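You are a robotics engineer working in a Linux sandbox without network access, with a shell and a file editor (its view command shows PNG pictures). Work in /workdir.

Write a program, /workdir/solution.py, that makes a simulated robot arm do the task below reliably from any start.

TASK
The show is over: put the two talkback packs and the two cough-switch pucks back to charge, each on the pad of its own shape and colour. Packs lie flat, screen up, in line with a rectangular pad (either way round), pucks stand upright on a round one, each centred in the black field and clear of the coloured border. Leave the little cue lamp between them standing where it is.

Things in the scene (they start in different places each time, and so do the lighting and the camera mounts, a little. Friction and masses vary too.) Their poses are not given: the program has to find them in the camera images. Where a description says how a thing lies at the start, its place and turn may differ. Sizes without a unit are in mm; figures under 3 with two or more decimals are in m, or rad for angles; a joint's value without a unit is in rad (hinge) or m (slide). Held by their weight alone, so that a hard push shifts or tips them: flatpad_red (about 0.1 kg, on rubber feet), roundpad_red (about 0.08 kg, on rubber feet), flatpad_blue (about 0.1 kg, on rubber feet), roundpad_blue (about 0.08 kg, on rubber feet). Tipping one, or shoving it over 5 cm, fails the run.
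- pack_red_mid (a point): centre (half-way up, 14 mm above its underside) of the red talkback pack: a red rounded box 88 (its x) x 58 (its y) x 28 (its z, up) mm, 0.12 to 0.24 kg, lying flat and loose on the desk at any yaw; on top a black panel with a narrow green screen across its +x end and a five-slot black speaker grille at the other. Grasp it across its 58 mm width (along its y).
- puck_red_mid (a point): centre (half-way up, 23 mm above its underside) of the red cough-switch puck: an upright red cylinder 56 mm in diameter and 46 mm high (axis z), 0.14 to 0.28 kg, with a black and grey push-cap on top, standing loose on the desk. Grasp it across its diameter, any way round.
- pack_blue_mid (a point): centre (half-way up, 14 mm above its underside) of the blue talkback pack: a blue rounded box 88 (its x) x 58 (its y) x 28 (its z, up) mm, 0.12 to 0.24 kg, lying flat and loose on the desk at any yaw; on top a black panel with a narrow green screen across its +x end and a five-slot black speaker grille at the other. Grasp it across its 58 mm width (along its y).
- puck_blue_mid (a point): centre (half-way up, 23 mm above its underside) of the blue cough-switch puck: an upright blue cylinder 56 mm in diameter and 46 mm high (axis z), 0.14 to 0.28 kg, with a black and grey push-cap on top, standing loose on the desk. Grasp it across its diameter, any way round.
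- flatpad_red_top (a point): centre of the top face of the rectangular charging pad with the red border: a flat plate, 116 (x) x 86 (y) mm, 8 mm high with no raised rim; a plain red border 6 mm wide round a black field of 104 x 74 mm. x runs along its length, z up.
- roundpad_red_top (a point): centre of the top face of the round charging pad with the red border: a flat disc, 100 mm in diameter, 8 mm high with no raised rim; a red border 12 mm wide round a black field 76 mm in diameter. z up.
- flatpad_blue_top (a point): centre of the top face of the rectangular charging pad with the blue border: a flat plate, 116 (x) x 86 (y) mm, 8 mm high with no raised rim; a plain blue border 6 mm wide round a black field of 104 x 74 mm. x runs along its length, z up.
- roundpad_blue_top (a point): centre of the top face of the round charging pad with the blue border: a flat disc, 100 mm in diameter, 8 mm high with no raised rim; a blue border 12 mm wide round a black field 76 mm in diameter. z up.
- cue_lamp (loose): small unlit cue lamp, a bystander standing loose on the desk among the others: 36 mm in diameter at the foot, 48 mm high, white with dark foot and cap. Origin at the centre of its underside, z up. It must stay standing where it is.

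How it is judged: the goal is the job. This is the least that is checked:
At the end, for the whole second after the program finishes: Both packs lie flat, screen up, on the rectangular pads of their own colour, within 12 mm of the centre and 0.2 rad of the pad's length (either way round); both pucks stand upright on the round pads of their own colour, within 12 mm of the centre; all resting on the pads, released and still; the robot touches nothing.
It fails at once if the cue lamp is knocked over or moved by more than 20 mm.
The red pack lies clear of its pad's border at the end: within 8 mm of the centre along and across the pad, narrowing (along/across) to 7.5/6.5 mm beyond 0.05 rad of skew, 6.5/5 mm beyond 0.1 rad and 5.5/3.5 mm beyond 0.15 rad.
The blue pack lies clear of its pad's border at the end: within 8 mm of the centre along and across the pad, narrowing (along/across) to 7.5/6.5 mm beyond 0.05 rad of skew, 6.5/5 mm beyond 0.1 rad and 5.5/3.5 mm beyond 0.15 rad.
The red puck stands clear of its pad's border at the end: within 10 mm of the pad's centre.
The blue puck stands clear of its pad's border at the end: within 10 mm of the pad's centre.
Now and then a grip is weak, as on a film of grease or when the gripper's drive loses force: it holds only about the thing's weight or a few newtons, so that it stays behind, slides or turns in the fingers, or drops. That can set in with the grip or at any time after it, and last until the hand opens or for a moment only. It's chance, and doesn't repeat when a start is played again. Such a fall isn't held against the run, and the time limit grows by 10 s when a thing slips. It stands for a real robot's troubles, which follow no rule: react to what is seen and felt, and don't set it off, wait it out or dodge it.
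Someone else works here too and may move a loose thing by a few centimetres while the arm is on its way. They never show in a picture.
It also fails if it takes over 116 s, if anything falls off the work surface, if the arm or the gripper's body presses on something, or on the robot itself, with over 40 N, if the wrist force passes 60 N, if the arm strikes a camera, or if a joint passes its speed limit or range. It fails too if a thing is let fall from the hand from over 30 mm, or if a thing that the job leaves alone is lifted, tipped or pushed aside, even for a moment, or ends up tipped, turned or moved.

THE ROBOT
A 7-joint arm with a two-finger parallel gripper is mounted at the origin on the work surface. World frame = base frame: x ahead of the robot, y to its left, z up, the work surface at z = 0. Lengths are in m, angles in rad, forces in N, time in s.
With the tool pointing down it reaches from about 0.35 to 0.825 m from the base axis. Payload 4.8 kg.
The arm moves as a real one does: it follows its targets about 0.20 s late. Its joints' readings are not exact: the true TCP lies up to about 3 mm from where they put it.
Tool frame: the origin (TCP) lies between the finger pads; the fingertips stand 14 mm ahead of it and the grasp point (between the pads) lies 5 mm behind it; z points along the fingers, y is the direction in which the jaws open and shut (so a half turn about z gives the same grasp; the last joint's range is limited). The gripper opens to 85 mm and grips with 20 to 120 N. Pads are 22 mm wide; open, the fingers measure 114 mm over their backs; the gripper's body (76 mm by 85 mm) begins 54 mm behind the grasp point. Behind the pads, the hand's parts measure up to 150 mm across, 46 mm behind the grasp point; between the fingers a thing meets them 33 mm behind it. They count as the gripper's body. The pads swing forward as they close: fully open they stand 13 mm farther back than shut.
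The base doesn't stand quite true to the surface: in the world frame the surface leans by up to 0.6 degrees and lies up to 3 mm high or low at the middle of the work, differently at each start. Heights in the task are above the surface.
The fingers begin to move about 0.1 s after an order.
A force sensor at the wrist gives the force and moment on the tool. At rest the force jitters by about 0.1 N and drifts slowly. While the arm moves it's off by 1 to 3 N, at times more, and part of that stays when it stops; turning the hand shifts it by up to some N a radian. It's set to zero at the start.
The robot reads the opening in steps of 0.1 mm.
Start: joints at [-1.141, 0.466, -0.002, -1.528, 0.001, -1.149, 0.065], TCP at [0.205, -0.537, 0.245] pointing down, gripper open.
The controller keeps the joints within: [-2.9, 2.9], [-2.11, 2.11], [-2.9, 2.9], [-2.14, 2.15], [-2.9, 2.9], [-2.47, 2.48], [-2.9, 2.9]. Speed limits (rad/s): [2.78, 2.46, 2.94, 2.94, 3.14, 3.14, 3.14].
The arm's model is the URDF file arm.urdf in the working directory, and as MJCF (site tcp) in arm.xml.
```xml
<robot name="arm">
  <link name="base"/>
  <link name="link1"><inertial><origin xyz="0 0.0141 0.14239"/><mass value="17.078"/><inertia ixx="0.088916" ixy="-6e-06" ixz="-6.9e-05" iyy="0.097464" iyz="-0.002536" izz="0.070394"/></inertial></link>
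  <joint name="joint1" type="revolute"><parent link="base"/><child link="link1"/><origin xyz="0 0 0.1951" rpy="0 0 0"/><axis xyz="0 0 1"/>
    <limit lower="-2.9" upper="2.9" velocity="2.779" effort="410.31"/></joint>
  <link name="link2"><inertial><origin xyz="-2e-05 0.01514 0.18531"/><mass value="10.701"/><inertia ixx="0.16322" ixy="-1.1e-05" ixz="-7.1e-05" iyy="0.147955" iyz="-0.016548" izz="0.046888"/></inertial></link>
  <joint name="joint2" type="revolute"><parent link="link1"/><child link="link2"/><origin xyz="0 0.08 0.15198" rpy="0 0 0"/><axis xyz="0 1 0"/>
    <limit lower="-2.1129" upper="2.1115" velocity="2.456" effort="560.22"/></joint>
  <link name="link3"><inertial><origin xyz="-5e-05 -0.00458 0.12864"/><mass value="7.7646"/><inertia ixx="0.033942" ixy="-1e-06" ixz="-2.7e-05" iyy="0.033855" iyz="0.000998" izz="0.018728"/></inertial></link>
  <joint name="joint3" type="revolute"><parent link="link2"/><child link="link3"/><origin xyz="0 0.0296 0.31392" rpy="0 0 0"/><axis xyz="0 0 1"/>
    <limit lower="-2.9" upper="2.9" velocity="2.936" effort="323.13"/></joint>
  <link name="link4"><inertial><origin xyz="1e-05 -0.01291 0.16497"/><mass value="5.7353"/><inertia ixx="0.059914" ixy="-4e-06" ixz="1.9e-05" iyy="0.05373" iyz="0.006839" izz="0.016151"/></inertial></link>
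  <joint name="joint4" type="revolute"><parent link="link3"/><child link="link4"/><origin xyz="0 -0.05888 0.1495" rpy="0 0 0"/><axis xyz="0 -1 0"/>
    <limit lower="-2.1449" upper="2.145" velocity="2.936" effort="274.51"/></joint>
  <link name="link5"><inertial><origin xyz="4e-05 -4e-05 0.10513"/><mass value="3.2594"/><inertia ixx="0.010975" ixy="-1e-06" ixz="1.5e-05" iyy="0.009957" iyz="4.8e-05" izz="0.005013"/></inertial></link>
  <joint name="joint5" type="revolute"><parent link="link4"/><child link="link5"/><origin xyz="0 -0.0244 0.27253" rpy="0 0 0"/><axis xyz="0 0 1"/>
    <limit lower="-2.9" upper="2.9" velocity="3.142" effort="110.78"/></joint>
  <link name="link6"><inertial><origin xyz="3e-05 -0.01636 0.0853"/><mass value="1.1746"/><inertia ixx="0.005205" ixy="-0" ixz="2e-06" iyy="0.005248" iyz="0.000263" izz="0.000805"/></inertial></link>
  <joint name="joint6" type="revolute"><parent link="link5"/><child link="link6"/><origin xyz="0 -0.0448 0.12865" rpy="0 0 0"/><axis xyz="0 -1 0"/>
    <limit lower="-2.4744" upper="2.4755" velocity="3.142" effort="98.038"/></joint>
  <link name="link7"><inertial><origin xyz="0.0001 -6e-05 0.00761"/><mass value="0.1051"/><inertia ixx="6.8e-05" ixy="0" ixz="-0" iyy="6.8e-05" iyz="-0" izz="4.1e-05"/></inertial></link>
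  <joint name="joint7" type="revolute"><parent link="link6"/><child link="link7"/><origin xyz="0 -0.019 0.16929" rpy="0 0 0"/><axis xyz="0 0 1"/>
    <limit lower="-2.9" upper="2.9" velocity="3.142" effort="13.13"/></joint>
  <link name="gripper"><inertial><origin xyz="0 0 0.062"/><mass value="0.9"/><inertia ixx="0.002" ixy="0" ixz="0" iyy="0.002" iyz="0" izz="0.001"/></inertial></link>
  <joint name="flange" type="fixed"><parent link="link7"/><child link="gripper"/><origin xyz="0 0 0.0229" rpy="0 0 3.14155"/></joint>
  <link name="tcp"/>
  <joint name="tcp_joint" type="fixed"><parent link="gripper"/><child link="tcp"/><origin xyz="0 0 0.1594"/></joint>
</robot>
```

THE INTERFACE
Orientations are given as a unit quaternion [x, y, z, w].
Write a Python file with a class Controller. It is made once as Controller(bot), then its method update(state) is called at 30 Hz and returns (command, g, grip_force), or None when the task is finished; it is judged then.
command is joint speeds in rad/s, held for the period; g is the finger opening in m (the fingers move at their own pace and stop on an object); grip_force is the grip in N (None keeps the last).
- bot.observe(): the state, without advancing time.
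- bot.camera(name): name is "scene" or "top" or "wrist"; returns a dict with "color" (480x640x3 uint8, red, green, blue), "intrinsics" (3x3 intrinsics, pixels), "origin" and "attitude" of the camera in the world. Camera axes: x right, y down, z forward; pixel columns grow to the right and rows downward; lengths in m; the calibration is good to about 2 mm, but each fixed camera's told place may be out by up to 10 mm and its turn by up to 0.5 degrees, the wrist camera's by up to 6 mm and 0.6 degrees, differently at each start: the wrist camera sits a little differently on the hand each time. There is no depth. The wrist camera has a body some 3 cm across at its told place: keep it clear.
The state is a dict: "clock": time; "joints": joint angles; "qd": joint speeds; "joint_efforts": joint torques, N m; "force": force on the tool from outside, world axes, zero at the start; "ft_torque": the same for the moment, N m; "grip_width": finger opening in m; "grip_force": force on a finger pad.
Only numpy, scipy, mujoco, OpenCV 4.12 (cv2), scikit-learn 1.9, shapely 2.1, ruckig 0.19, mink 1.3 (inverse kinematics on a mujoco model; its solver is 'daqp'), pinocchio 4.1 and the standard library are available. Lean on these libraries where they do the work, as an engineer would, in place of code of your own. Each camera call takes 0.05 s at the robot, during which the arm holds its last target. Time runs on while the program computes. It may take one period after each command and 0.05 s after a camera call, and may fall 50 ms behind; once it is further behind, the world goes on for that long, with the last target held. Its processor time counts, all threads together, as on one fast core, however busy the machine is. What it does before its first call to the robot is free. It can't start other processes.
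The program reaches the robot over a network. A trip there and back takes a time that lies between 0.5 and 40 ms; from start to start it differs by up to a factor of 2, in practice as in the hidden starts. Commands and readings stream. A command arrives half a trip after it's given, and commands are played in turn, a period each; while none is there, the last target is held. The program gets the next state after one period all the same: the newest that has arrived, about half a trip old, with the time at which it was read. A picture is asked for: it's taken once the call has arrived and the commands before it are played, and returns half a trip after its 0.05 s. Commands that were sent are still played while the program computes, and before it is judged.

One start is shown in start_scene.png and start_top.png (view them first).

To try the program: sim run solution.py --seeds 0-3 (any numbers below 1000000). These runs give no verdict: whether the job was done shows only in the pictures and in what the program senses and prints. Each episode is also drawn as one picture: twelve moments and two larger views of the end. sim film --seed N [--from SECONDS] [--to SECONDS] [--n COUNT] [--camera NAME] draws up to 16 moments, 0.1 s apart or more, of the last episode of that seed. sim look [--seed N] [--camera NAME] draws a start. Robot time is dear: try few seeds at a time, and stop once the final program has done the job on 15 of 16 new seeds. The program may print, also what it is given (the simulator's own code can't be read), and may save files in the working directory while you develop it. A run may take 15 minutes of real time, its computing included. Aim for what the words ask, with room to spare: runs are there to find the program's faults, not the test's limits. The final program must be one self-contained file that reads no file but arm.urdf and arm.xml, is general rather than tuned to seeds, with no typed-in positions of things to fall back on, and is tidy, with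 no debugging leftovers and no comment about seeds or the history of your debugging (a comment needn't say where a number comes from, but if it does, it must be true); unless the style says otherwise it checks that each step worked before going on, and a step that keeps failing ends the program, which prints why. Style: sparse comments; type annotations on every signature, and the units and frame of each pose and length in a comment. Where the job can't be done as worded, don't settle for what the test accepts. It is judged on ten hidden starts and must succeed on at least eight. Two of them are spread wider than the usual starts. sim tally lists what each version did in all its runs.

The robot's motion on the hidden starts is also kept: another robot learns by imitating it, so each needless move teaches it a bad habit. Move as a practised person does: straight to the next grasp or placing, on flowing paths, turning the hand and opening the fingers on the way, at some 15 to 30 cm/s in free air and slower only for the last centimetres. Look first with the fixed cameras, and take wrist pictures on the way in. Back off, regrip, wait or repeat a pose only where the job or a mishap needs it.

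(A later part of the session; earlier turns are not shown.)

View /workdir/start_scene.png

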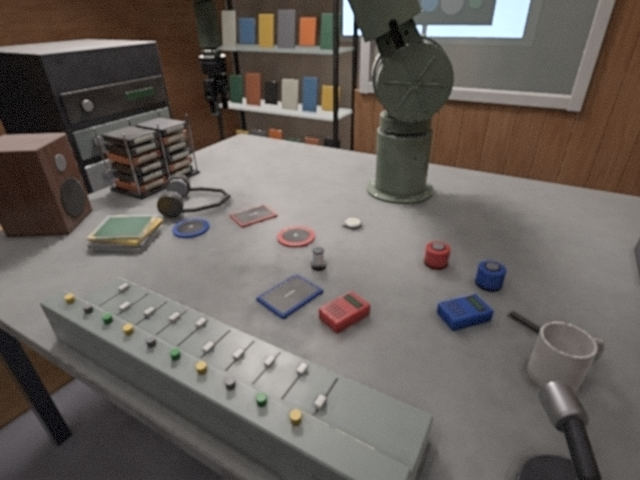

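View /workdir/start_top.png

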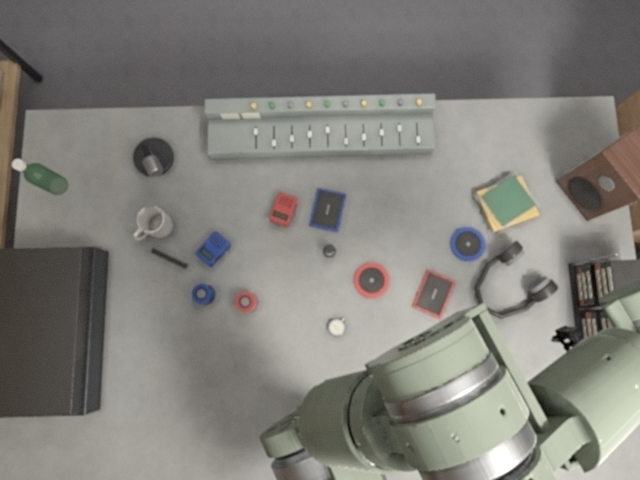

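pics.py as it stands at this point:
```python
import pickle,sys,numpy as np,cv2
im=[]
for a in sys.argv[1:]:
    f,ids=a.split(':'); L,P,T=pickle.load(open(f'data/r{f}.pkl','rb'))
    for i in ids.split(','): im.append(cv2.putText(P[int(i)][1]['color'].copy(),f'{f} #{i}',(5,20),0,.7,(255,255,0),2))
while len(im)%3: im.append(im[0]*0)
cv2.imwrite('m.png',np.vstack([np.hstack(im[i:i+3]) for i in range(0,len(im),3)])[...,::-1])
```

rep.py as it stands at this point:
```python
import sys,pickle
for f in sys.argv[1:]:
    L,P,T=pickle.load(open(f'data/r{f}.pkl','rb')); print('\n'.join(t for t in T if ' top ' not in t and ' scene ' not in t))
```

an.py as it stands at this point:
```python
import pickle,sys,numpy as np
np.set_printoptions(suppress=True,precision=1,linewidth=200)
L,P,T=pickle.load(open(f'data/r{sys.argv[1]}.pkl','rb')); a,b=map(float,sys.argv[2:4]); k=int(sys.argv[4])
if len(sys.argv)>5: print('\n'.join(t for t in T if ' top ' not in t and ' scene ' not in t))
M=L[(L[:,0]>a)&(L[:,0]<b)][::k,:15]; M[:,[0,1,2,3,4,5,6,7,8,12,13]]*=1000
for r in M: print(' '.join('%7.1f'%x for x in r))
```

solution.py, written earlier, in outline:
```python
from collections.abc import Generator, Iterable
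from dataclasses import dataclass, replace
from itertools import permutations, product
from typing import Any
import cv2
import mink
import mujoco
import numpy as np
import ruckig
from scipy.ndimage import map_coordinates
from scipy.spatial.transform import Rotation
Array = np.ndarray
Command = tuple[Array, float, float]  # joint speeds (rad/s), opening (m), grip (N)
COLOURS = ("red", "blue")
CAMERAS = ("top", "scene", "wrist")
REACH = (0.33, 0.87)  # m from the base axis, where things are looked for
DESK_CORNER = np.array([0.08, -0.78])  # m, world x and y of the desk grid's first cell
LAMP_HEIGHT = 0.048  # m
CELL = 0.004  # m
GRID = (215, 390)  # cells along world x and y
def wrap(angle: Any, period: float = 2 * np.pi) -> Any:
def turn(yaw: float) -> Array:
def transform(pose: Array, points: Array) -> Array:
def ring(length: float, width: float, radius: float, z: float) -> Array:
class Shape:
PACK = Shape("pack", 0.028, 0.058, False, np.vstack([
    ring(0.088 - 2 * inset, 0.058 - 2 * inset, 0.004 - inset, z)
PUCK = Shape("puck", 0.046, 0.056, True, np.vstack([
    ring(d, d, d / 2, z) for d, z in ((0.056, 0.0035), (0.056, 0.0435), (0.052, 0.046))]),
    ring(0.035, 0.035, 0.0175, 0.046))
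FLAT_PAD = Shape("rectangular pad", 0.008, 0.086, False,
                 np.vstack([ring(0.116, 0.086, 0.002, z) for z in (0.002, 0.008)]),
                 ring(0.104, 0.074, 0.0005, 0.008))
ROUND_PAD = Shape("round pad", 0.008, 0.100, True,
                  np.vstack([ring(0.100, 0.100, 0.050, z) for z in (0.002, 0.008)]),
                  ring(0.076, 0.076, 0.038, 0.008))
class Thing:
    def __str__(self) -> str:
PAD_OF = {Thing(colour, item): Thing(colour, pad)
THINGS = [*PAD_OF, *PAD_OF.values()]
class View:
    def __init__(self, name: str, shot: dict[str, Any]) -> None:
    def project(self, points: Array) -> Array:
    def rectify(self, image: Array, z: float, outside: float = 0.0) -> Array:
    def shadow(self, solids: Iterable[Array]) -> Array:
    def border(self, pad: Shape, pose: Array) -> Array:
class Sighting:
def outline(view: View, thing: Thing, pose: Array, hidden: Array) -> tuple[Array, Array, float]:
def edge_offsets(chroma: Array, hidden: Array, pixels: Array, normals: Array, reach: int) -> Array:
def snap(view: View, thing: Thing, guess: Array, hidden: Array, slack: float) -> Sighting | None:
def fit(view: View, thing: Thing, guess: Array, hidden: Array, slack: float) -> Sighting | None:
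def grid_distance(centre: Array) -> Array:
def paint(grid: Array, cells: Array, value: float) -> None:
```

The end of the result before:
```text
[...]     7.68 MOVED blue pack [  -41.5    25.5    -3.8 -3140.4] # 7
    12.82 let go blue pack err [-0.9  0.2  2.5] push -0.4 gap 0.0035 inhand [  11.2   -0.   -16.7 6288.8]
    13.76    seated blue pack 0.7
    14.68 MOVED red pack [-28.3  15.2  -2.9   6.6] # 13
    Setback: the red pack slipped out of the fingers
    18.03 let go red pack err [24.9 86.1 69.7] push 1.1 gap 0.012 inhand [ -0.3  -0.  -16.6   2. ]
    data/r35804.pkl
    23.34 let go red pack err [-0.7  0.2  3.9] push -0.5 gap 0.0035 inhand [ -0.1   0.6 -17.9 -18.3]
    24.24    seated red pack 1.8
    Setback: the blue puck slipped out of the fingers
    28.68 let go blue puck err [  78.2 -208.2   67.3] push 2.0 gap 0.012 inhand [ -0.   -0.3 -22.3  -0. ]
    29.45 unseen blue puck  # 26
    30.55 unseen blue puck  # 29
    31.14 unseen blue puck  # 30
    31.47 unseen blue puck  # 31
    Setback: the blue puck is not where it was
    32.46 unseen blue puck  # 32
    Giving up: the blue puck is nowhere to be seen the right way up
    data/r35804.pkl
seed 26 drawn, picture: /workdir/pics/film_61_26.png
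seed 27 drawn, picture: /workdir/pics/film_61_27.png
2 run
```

```bash
cd /workdir; python pics.py 46518:7,18,23,34,35,40 35804:17,19,20,26,27,32; python rep.py 46518 | sed -n 5,50p;  python rep.py 35804 | grep -A14 '18.03 let'; python an.py 35804 20.3 21.6 2
```

View /workdir/m.png

```text
  2.95 #4 wrist blue round pad v0.35 s0.96 [-2.7 -5.2  2.2  0. ] 
  2.95 #4 wrist blue pack v1.00 s0.90 [-2.9 -2.4 -0.9 -9. ] 
  3.27 #5 wrist red rectangular pad v0.42 s1.00 [ 0.6 -0.9  0.4 -8.6] 
  3.27 #5 wrist blue pack v1.00 s0.94 [-0.8 -1.2  0.2 -4.5] 
  5.12 #6 wrist blue pack* v0.57 s0.96 [ 0.  -2.8  3.  -7.6] 
6.88 let go blue pack err [ -73.1 -135.1   66.6] push 0.5 gap 0.012 inhand [ -0.6  -0.1 -17.6  -3.1]
7.64 MOVED blue pack [   2.7   33.5   14.9 -100.6] # 7
  7.64 #7 wrist blue pack v0.44 s0.95 [ 0.   0.  14.9  0. ] 
plan blue pack 0.13 0.43 0.0 0.085 0.078
  8.50 #8 wrist red round pad v0.81 s0.93 [-2.9 -2.  -2.9  0. ] 
  8.50 #8 wrist blue rectangular pad v1.00 s0.99 [ 0.3 -1.5 -0.6 -9.9] 
  8.50 #8 wrist blue pack v0.77 s0.71 [-3.6 -5.1 -4.8 -7.8] 
  9.18 #9 wrist red rectangular pad v0.22 s0.88 [-1.5 -0.8  0.8  8.6] 
  9.18 #9 wrist red round pad v0.88 s0.99 [ 1.1  1.8 -1.4  0. ] 
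  9.18 #9 wrist blue rectangular pad v0.69 s1.00 [ 0.9  0.8 -2.1  1.5] 
  9.18 #9 wrist blue pack v1.00 s0.93 [ 1.1  1.4 -1.5  3.6] 
  10.34 #10 wrist blue pack* v0.53 s0.86 [ 0.5 -1.   2.4 10. ] 
  11.59 #11 wrist blue pack* v0.45 s0.82 [ 0.2 -0.1  0.8  3.4] 
  11.59 #11 wrist red round pad v0.74 s0.92 [ 1.8  2.5 -2.2  0. ] GATED
11.59 MOVED red round pad [ 1.8  2.5 -2.2  0. ] # 11
  11.59 #11 wrist red round pad v0.74 s0.92 [ 0.   0.  -2.3  0. ] 
  11.59 #11 wrist blue rectangular pad v0.81 s0.98 [ 1.5  3.8 -0.1  6.5] GATED
11.59 MOVED blue rectangular pad [ 1.5  3.8 -0.1  6.5] # 11
  11.59 #11 wrist blue rectangular pad v0.81 s0.98 [ 0.   0.  -0.2  0. ] 
  11.95 #12 wrist blue pack* v0.41 s0.80 [ 0.2 -0.2  0.1  3.7] 
  11.95 #12 wrist red round pad v0.42 s1.00 [-1.1 -2.3 -2.3  0. ] 
  11.95 #12 wrist blue rectangular pad v0.53 s0.99 [-0.6 -0.4 -0.4 -0.9] 
12.73 let go blue pack err [1.9 1.1 3.6] push -0.1 gap 0.0035 inhand [  1.   -0.3 -16.4   5.3]
12.87    released z [2.  1.  0.4] peak 0.9
plan red pack -0.65 0.40 0.0 0.078 0.078
  13.63 #13 wrist blue rectangular pad v0.85 s0.87 [-1.2 -1.1  2.6 -6.9] 
  13.63 #13 wrist blue pack v0.92 s0.77 [-0.8 -1.3  2.9  5.7] 
13.63    seated blue pack 1.8
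  14.46 #14 wrist red rectangular pad v0.42 s0.82 [ -4.4  -4.4   2.1 -14. ] GATED
  14.46 #14 wrist blue rectangular pad v0.49 s0.91 [ -1.3  -8.5  -0.6 -13.4] GATED
14.46 MOVED blue rectangular pad [ -1.3  -8.5  -0.6 -13.4] # 14
  14.46 #14 wrist blue rectangular pad v0.49 s0.91 [ 0.   0.  -0.4  0. ] 
  14.46 #14 wrist red pack v0.94 s0.88 [ -3.9  -3.4  -2.7 -12.5] 
  15.24 #15 wrist red rectangular pad v0.49 s1.00 [-3.2 -8.7 -0.1 -0.8] GATED
15.24 MOVED red rectangular pad [-3.2 -8.7 -0.1 -0.8] # 15
  15.24 #15 wrist red rectangular pad v0.49 s1.00 [ 0.   0.  -0.1  0. ] 
  15.24 #15 wrist blue rectangular pad v0.35 s0.98 [-0.9 -2.2 -1.4 14.8] 
  15.24 #15 wrist red pack v1.00 s0.90 [-0.7 -3.2 -3.1 13.6] 
  16.40 #16 wrist red pack* v0.53 s0.81 [ 0.3 -1.   2.3  0.7] 
  17.85 #17 wrist red pack* v0.49 s0.82 [-0.  -0.4  0.8  3.8] 
  17.85 #17 wrist red round pad v0.28 s1.00 [-0.3 -2.9  1.9  0. ] 
18.03 let go red pack err [24.9 86.1 69.7] push 1.1 gap 0.012 inhand [ -0.3  -0.  -16.6   2. ]
  18.77 #16 wrist red pack v0.84 s0.84 [ -5.5 -14.6   4.7 -93.3] 
plan red pack 0.31 -0.04 0.0 0.078 0.078
  19.30 #17 wrist red rectangular pad v0.83 s1.00 [ 0.2  1.1 -0.1 -0.1] 
  19.30 #17 wrist red pack v0.85 s0.83 [ 0.2 -0.3  1.6  0.7] 
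  20.06 #18 wrist red rectangular pad v0.52 s0.88 [-0.2 -0.4  0.2  0.1] 
  20.06 #18 wrist red pack v0.94 s0.85 [-0.9  0.7 -0.9  1.8] 
  21.22 #19 wrist red pack* v0.53 s0.94 [  0.2   1.7   2.7 -28.7] 
  22.15 #20 wrist red pack* v0.49 s0.96 [ -0.1   1.1   0.6 -21.6] 
  22.15 #20 wrist red rectangular pad v0.21 s1.00 [0.6 1.4 1.3 9.3] 
  22.61 #21 wrist red pack* v0.47 s0.91 [ 0.3  0.5  0.8 -9.6] 
  22.61 #21 wrist red rectangular pad v0.31 s1.00 [0.3 1.2 0.3 6.1] 
23.34 let go red pack err [-0.7  0.2  3.9] push -0.5 gap 0.0035 inhand [ -0.1   0.6 -17.9 -18.3]
23.48    released z [2.4 1.4 0.8] peak 6.9
plan blue puck 0.01 0.05 0.0 0.078 0.078
20316.7   609.8    24.0    41.0   309.9   613.1    23.7    64.3   307.8    -1.9     4.7     0.0    78.0    78.0     0.0
20383.3   609.8    24.0    34.4   309.9   612.5    24.0    59.0   309.2    -2.4     5.2    -0.0    78.0    78.0     0.0
20450.0   609.8    24.0    28.1   309.9   612.2    24.4    53.3   310.4    -2.1     5.5    -0.3    78.0    78.0     0.0
20516.7   609.8    24.0    23.0   309.9   612.0    24.8    46.8   311.2    -1.8     5.6    -0.3    78.0    78.0     0.0
20583.3   609.8    24.0    19.8   309.9   611.6    24.9    39.8   311.6    -1.9     5.3    -0.3    78.0    78.0     0.0
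20650.0   609.8    24.0    18.3   309.9   610.9    25.0    32.6   311.9    -1.3     5.4     0.0    78.0    78.0     0.0
20716.7   609.8    24.0    17.9   309.9   610.1    24.9    26.2   312.0    -2.3     5.4     0.0    78.0    78.0     0.0
20783.3   609.8    24.0    17.9   309.9   609.3    24.9    21.3   312.1    -2.3     4.7    -0.5    75.0    78.0     0.0
20850.0   609.8    24.0    17.9   309.9   609.0    24.6    18.5   311.9    -2.5     5.0    -0.6    69.0    78.0     0.0
20916.7   609.8    24.0    17.9   309.9   609.2    24.1    17.6   311.4    -2.3     5.1    -0.3    63.0    75.9     0.0
20983.3   609.8    24.0    17.9   309.9   609.7    23.8    17.7   311.1    -2.3     5.0    -0.1    57.0    70.0     0.0
21050.0   609.8    24.0    17.9   309.9   610.2    23.1    18.1   310.5    -0.5   -13.0    39.2    51.0    64.2    19.3
21116.7   609.8    24.0    17.9   309.9   610.7    21.6    18.4   309.0     1.9   -10.2    56.1    45.0    61.3    28.1
21183.3   609.8    24.0    17.9   309.9   610.9    20.9    18.7   308.3     0.8    -3.9    47.6    40.0    60.3    28.5
21316.7   609.8    24.0    18.0   309.9   610.9    20.9    18.8   308.2    -0.1    -4.9    43.6    40.0    60.2    28.0
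21383.3   609.8    24.0    18.9   309.9   610.9    21.0    18.8   308.3    -0.1    -4.9    43.6    40.0    60.2    28.0
21450.0   609.8    24.0    21.2   309.9   610.8    20.9    18.8   308.2    -0.1    -5.0    43.4    40.0    60.2    28.0
21516.7   609.8    24.0    25.7   309.9   610.9    20.9    18.8   308.2    -0.0    -4.8    43.2    40.0    60.2    27.9
21583.3   609.8    24.0    32.3   309.9   610.9    21.0    19.0   308.2    -1.4    -6.2    30.2    40.0    60.0    25.2
```

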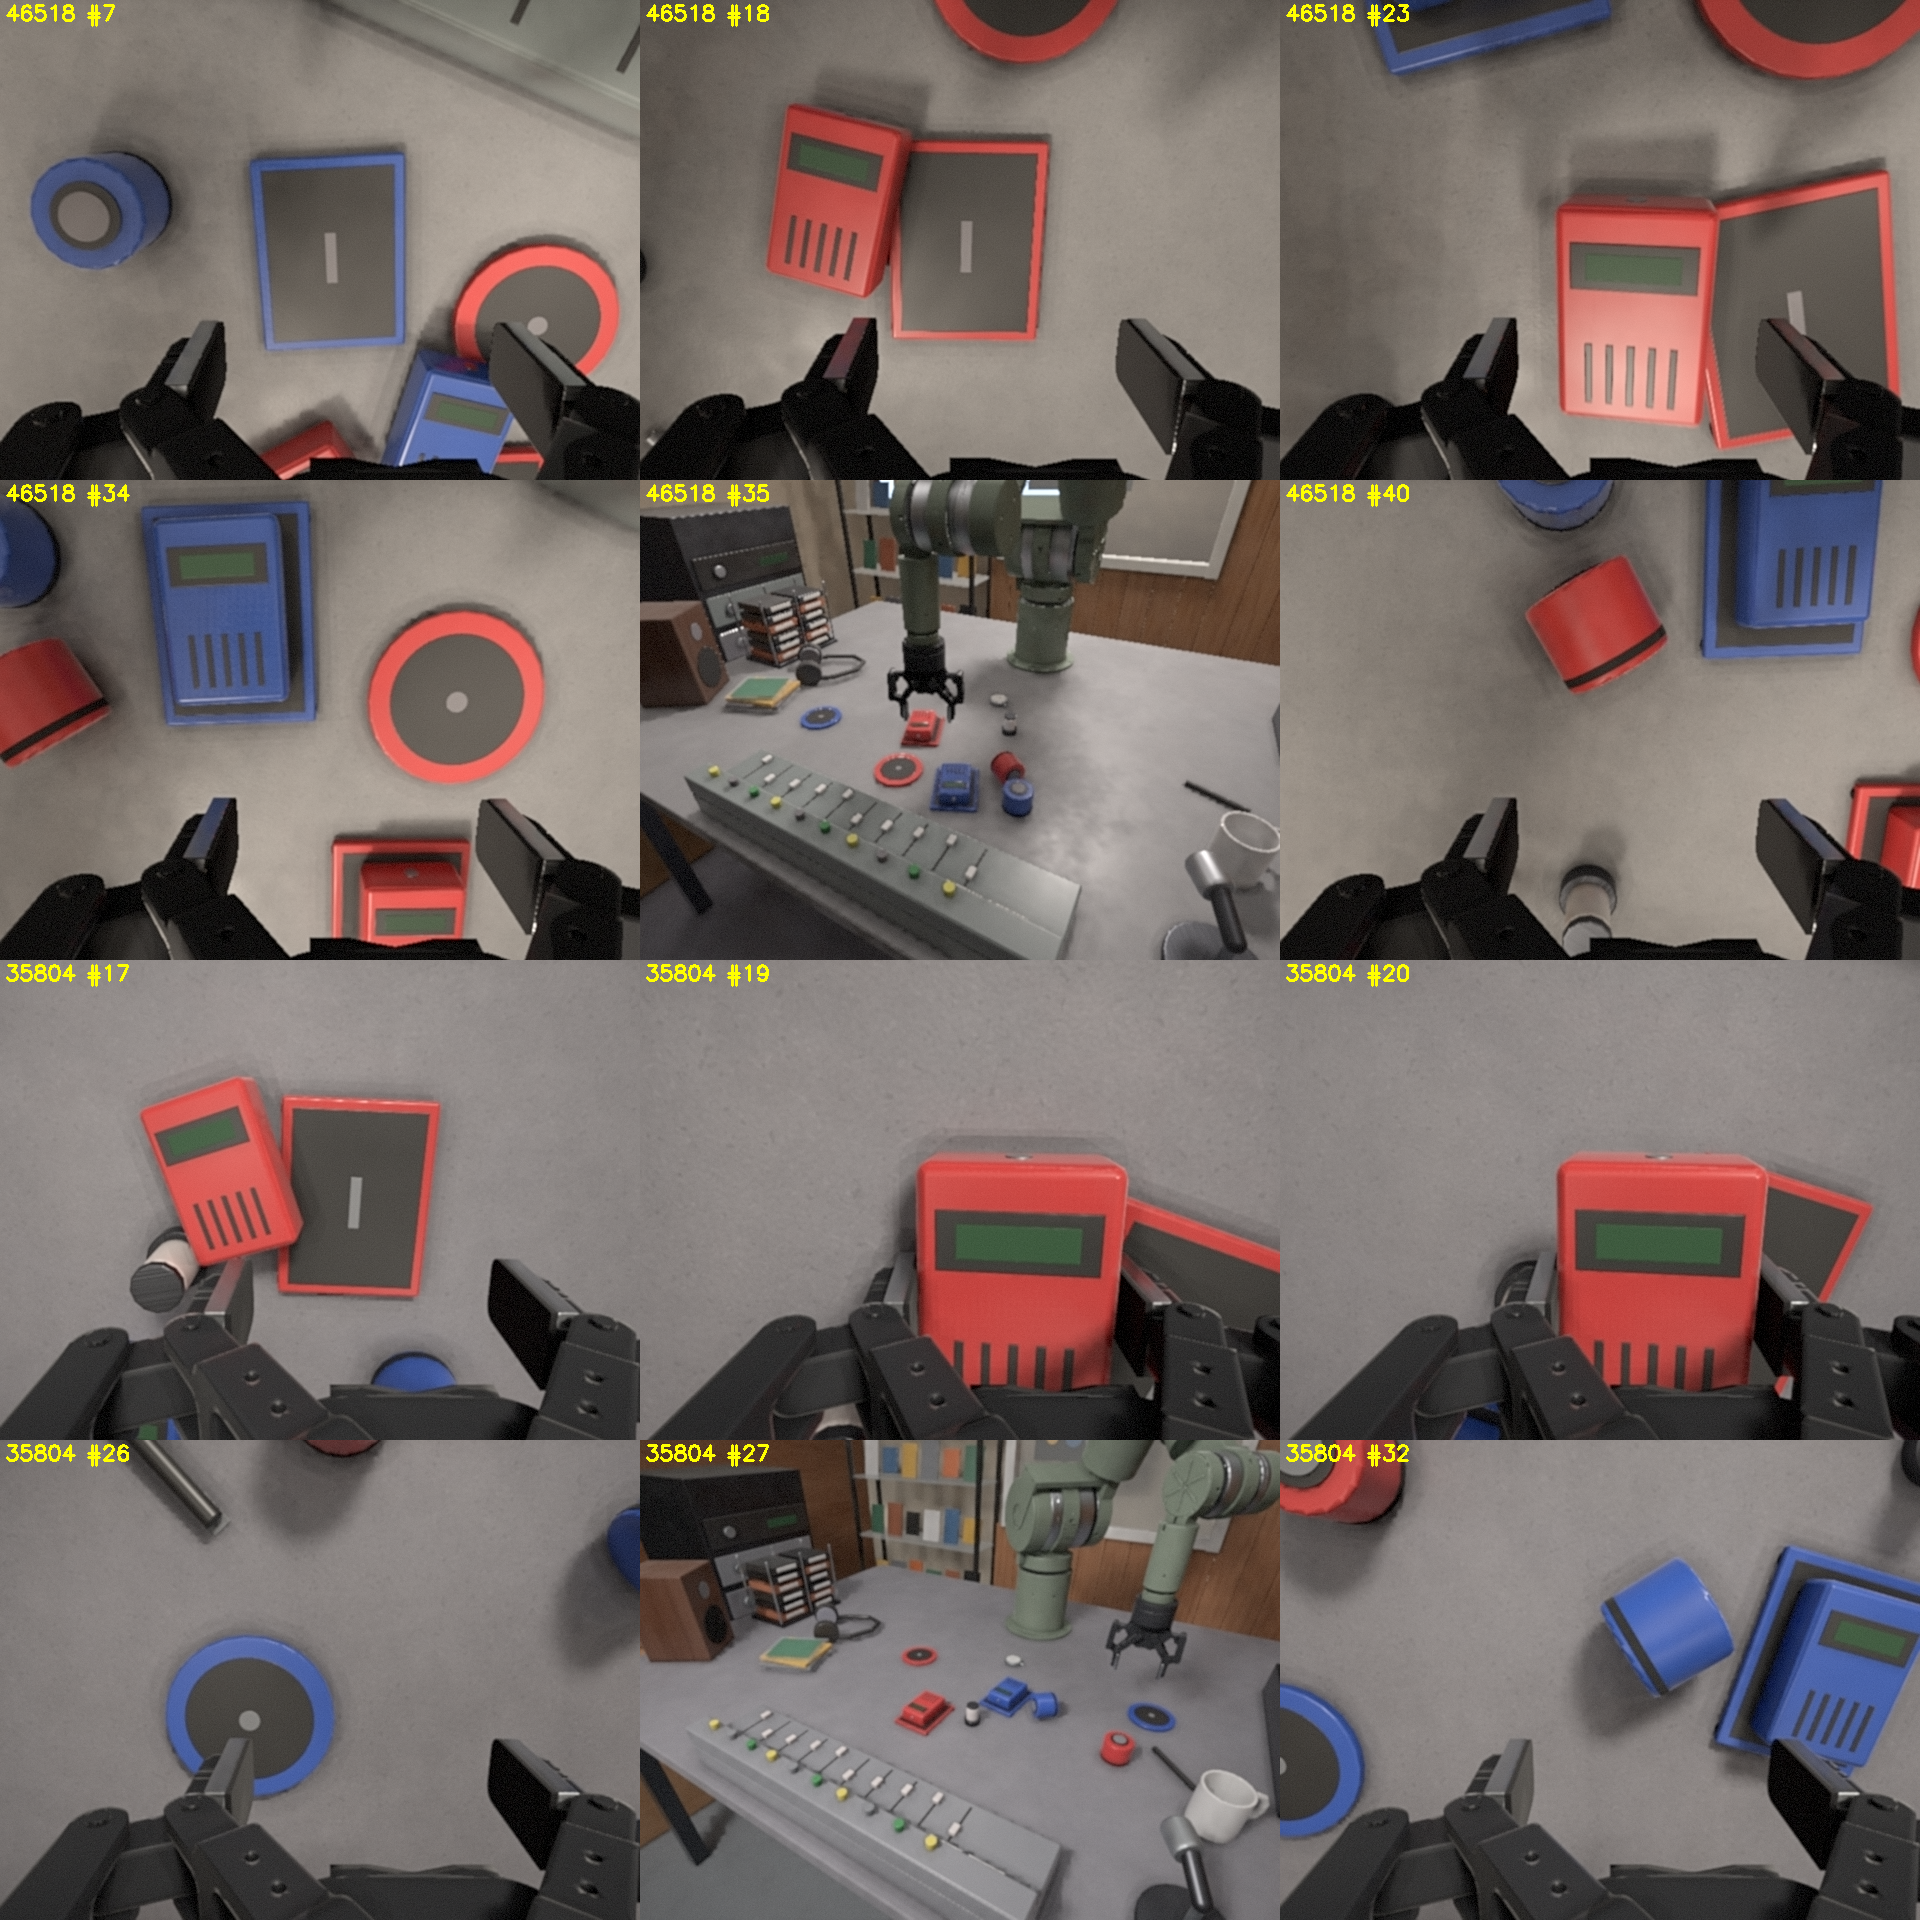

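```bash
cd /workdir; cat > t6.py <<'E'
from solution import *
import pickle,glob
np.set_printoptions(suppress=True,precision=1,linewidth=200)
mp=np.array([0.06614754,-0.01477283,-0.12937018]); mR=np.array([[6.06e-04,-9.65358902e-01,-2.60924936e-01],[1,5.37e-04,3.37e-04],[-1.86e-04,-2.60925088e-01,9.65359034e-01]])
for f in '46518 35804 70351 14494 31284 67278 61899 40981 85462 60855'.split():
    L,P,T=pickle.load(open(f'data/r{f}.pkl','rb')); c=Controller(None); w=c.world; A=[];b=[]
    for i,(n,a,st,mean,held) in enumerate(P):
        if n!='wrist' or i<3: continue
        w.mean=P[min(i+1,len(P)-1)][3].copy(); w.mean[21:37]=mean[21:37]; w.held={str(t):t for t in THINGS}.get(held); c.state=st
        v=w.correct(View(n,a)); Rt=v.told_axes@mR.T; w.hand=Arm.level_pose(v.told_origin-Rt@mp,Rt)
        k=np.searchsorted(L[:,0],st['clock']); k2=min(k+1,len(L)-1); vel=(L[k2,5:9]-L[k2-1,5:9])/(L[k2,0]-L[k2-1,0])
        j=k
        while j>0 and abs(L[j,22]-L[k,22])<.004: j-=1
        sg=np.sign(L[k,22]-L[j,22])
        for j,t in enumerate(PAD_OF.values()):
            s=fit(v,t,w.pose(t),c.hidden(v,t),.016)
            if s and s.support>.85 and s.visible>.35:
                ray=v.told_axes@((s.pose[:3]-v.origin)@v.axes); ray*= -v.told_origin[2]/ray[2]; p=v.told_origin+ray
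                Pj=np.c_[np.eye(2),-ray[:2]/ray[2]]; H=np.zeros((2,8)); H[:,2*j:2*j+2]=np.eye(2)
                vv=vel[:3]+np.cross([0,0,vel[3]],p-w.hand[:3])
                A.append(np.c_[H,Pj@np.c_[v.axes,np.cross(ray,v.axes.T).T,np.outer([0,0,1],w.desk_terms(p)),vv,sg*np.cross([0,0,1],p),np.cross(ray,np.eye(3)[:2]).T]]); b.append(p[:2])
    A=np.vstack(A);b=np.hstack(b); sig=np.r_[[1e3]*8,[.004]*3,[.007]*3,.003,.007,.007,.05,.005,.005,.005]; line=f'{f} {len(b)}'
    for ex in ([],[17],[18],[19,20],[17,18]):
        ix=list(range(17))+ex; x=np.linalg.lstsq(np.vstack([A[:,ix],np.diag(.001/sig[ix])]),np.r_[b,np.zeros(len(ix))],rcond=None)[0]
        line+=' | %.2f %s'%(np.std(A[:,ix]@x-b)*1e3,x[17:]*1e3)
    print(line)
E
OMP_NUM_THREADS=1 python t6.py
```

```text
46518 80 | 1.10 [] | 0.69 [12.2] | 1.08 [0.7] | 1.07 [-6.5 -4.2] | 0.68 [12.5 -0.2]
35804 32 | 0.34 [] | 0.34 [-1.] | 0.32 [-0.3] | 0.33 [ 2.  -0.6] | 0.32 [-0.5 -0.2]
70351 36 | 0.19 [] | 0.19 [0.] | 0.19 [0.1] | 0.17 [-1.9 -1.3] | 0.19 [0.  0.1]
14494 28 | 0.14 [] | 0.13 [-0.6] | 0.14 [-0.] | 0.14 [-0.2 -0.3] | 0.12 [-0.9  0.1]
31284 28 | 0.34 [] | 0.34 [0.2] | 0.34 [-0.1] | 0.34 [ 0.6 -1.3] | 0.34 [ 0.5 -0.2]
67278 30 | 0.15 [] | 0.15 [0.2] | 0.14 [-0.1] | 0.14 [-0.3 -0.6] | 0.14 [ 0.3 -0.2]
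61899 28 | 0.18 [] | 0.18 [-0.7] | 0.18 [-0.] | 0.17 [-1.4 -0.2] | 0.18 [-0.7 -0. ]
40981 34 | 0.18 [] | 0.17 [0.4] | 0.17 [-0.1] | 0.17 [-0.4 -0.4] | 0.17 [ 0.8 -0.2]
85462 24 | 0.17 [] | 0.14 [-1.4] | 0.17 [-0.2] | 0.17 [-0.8 -0.6] | 0.14 [-1.6  0.3]
60855 32 | 0.31 [] | 0.16 [4.3] | 0.31 [0.2] | 0.30 [ 1.3 -0.8] | 0.16 [ 4.3 -0. ]
```

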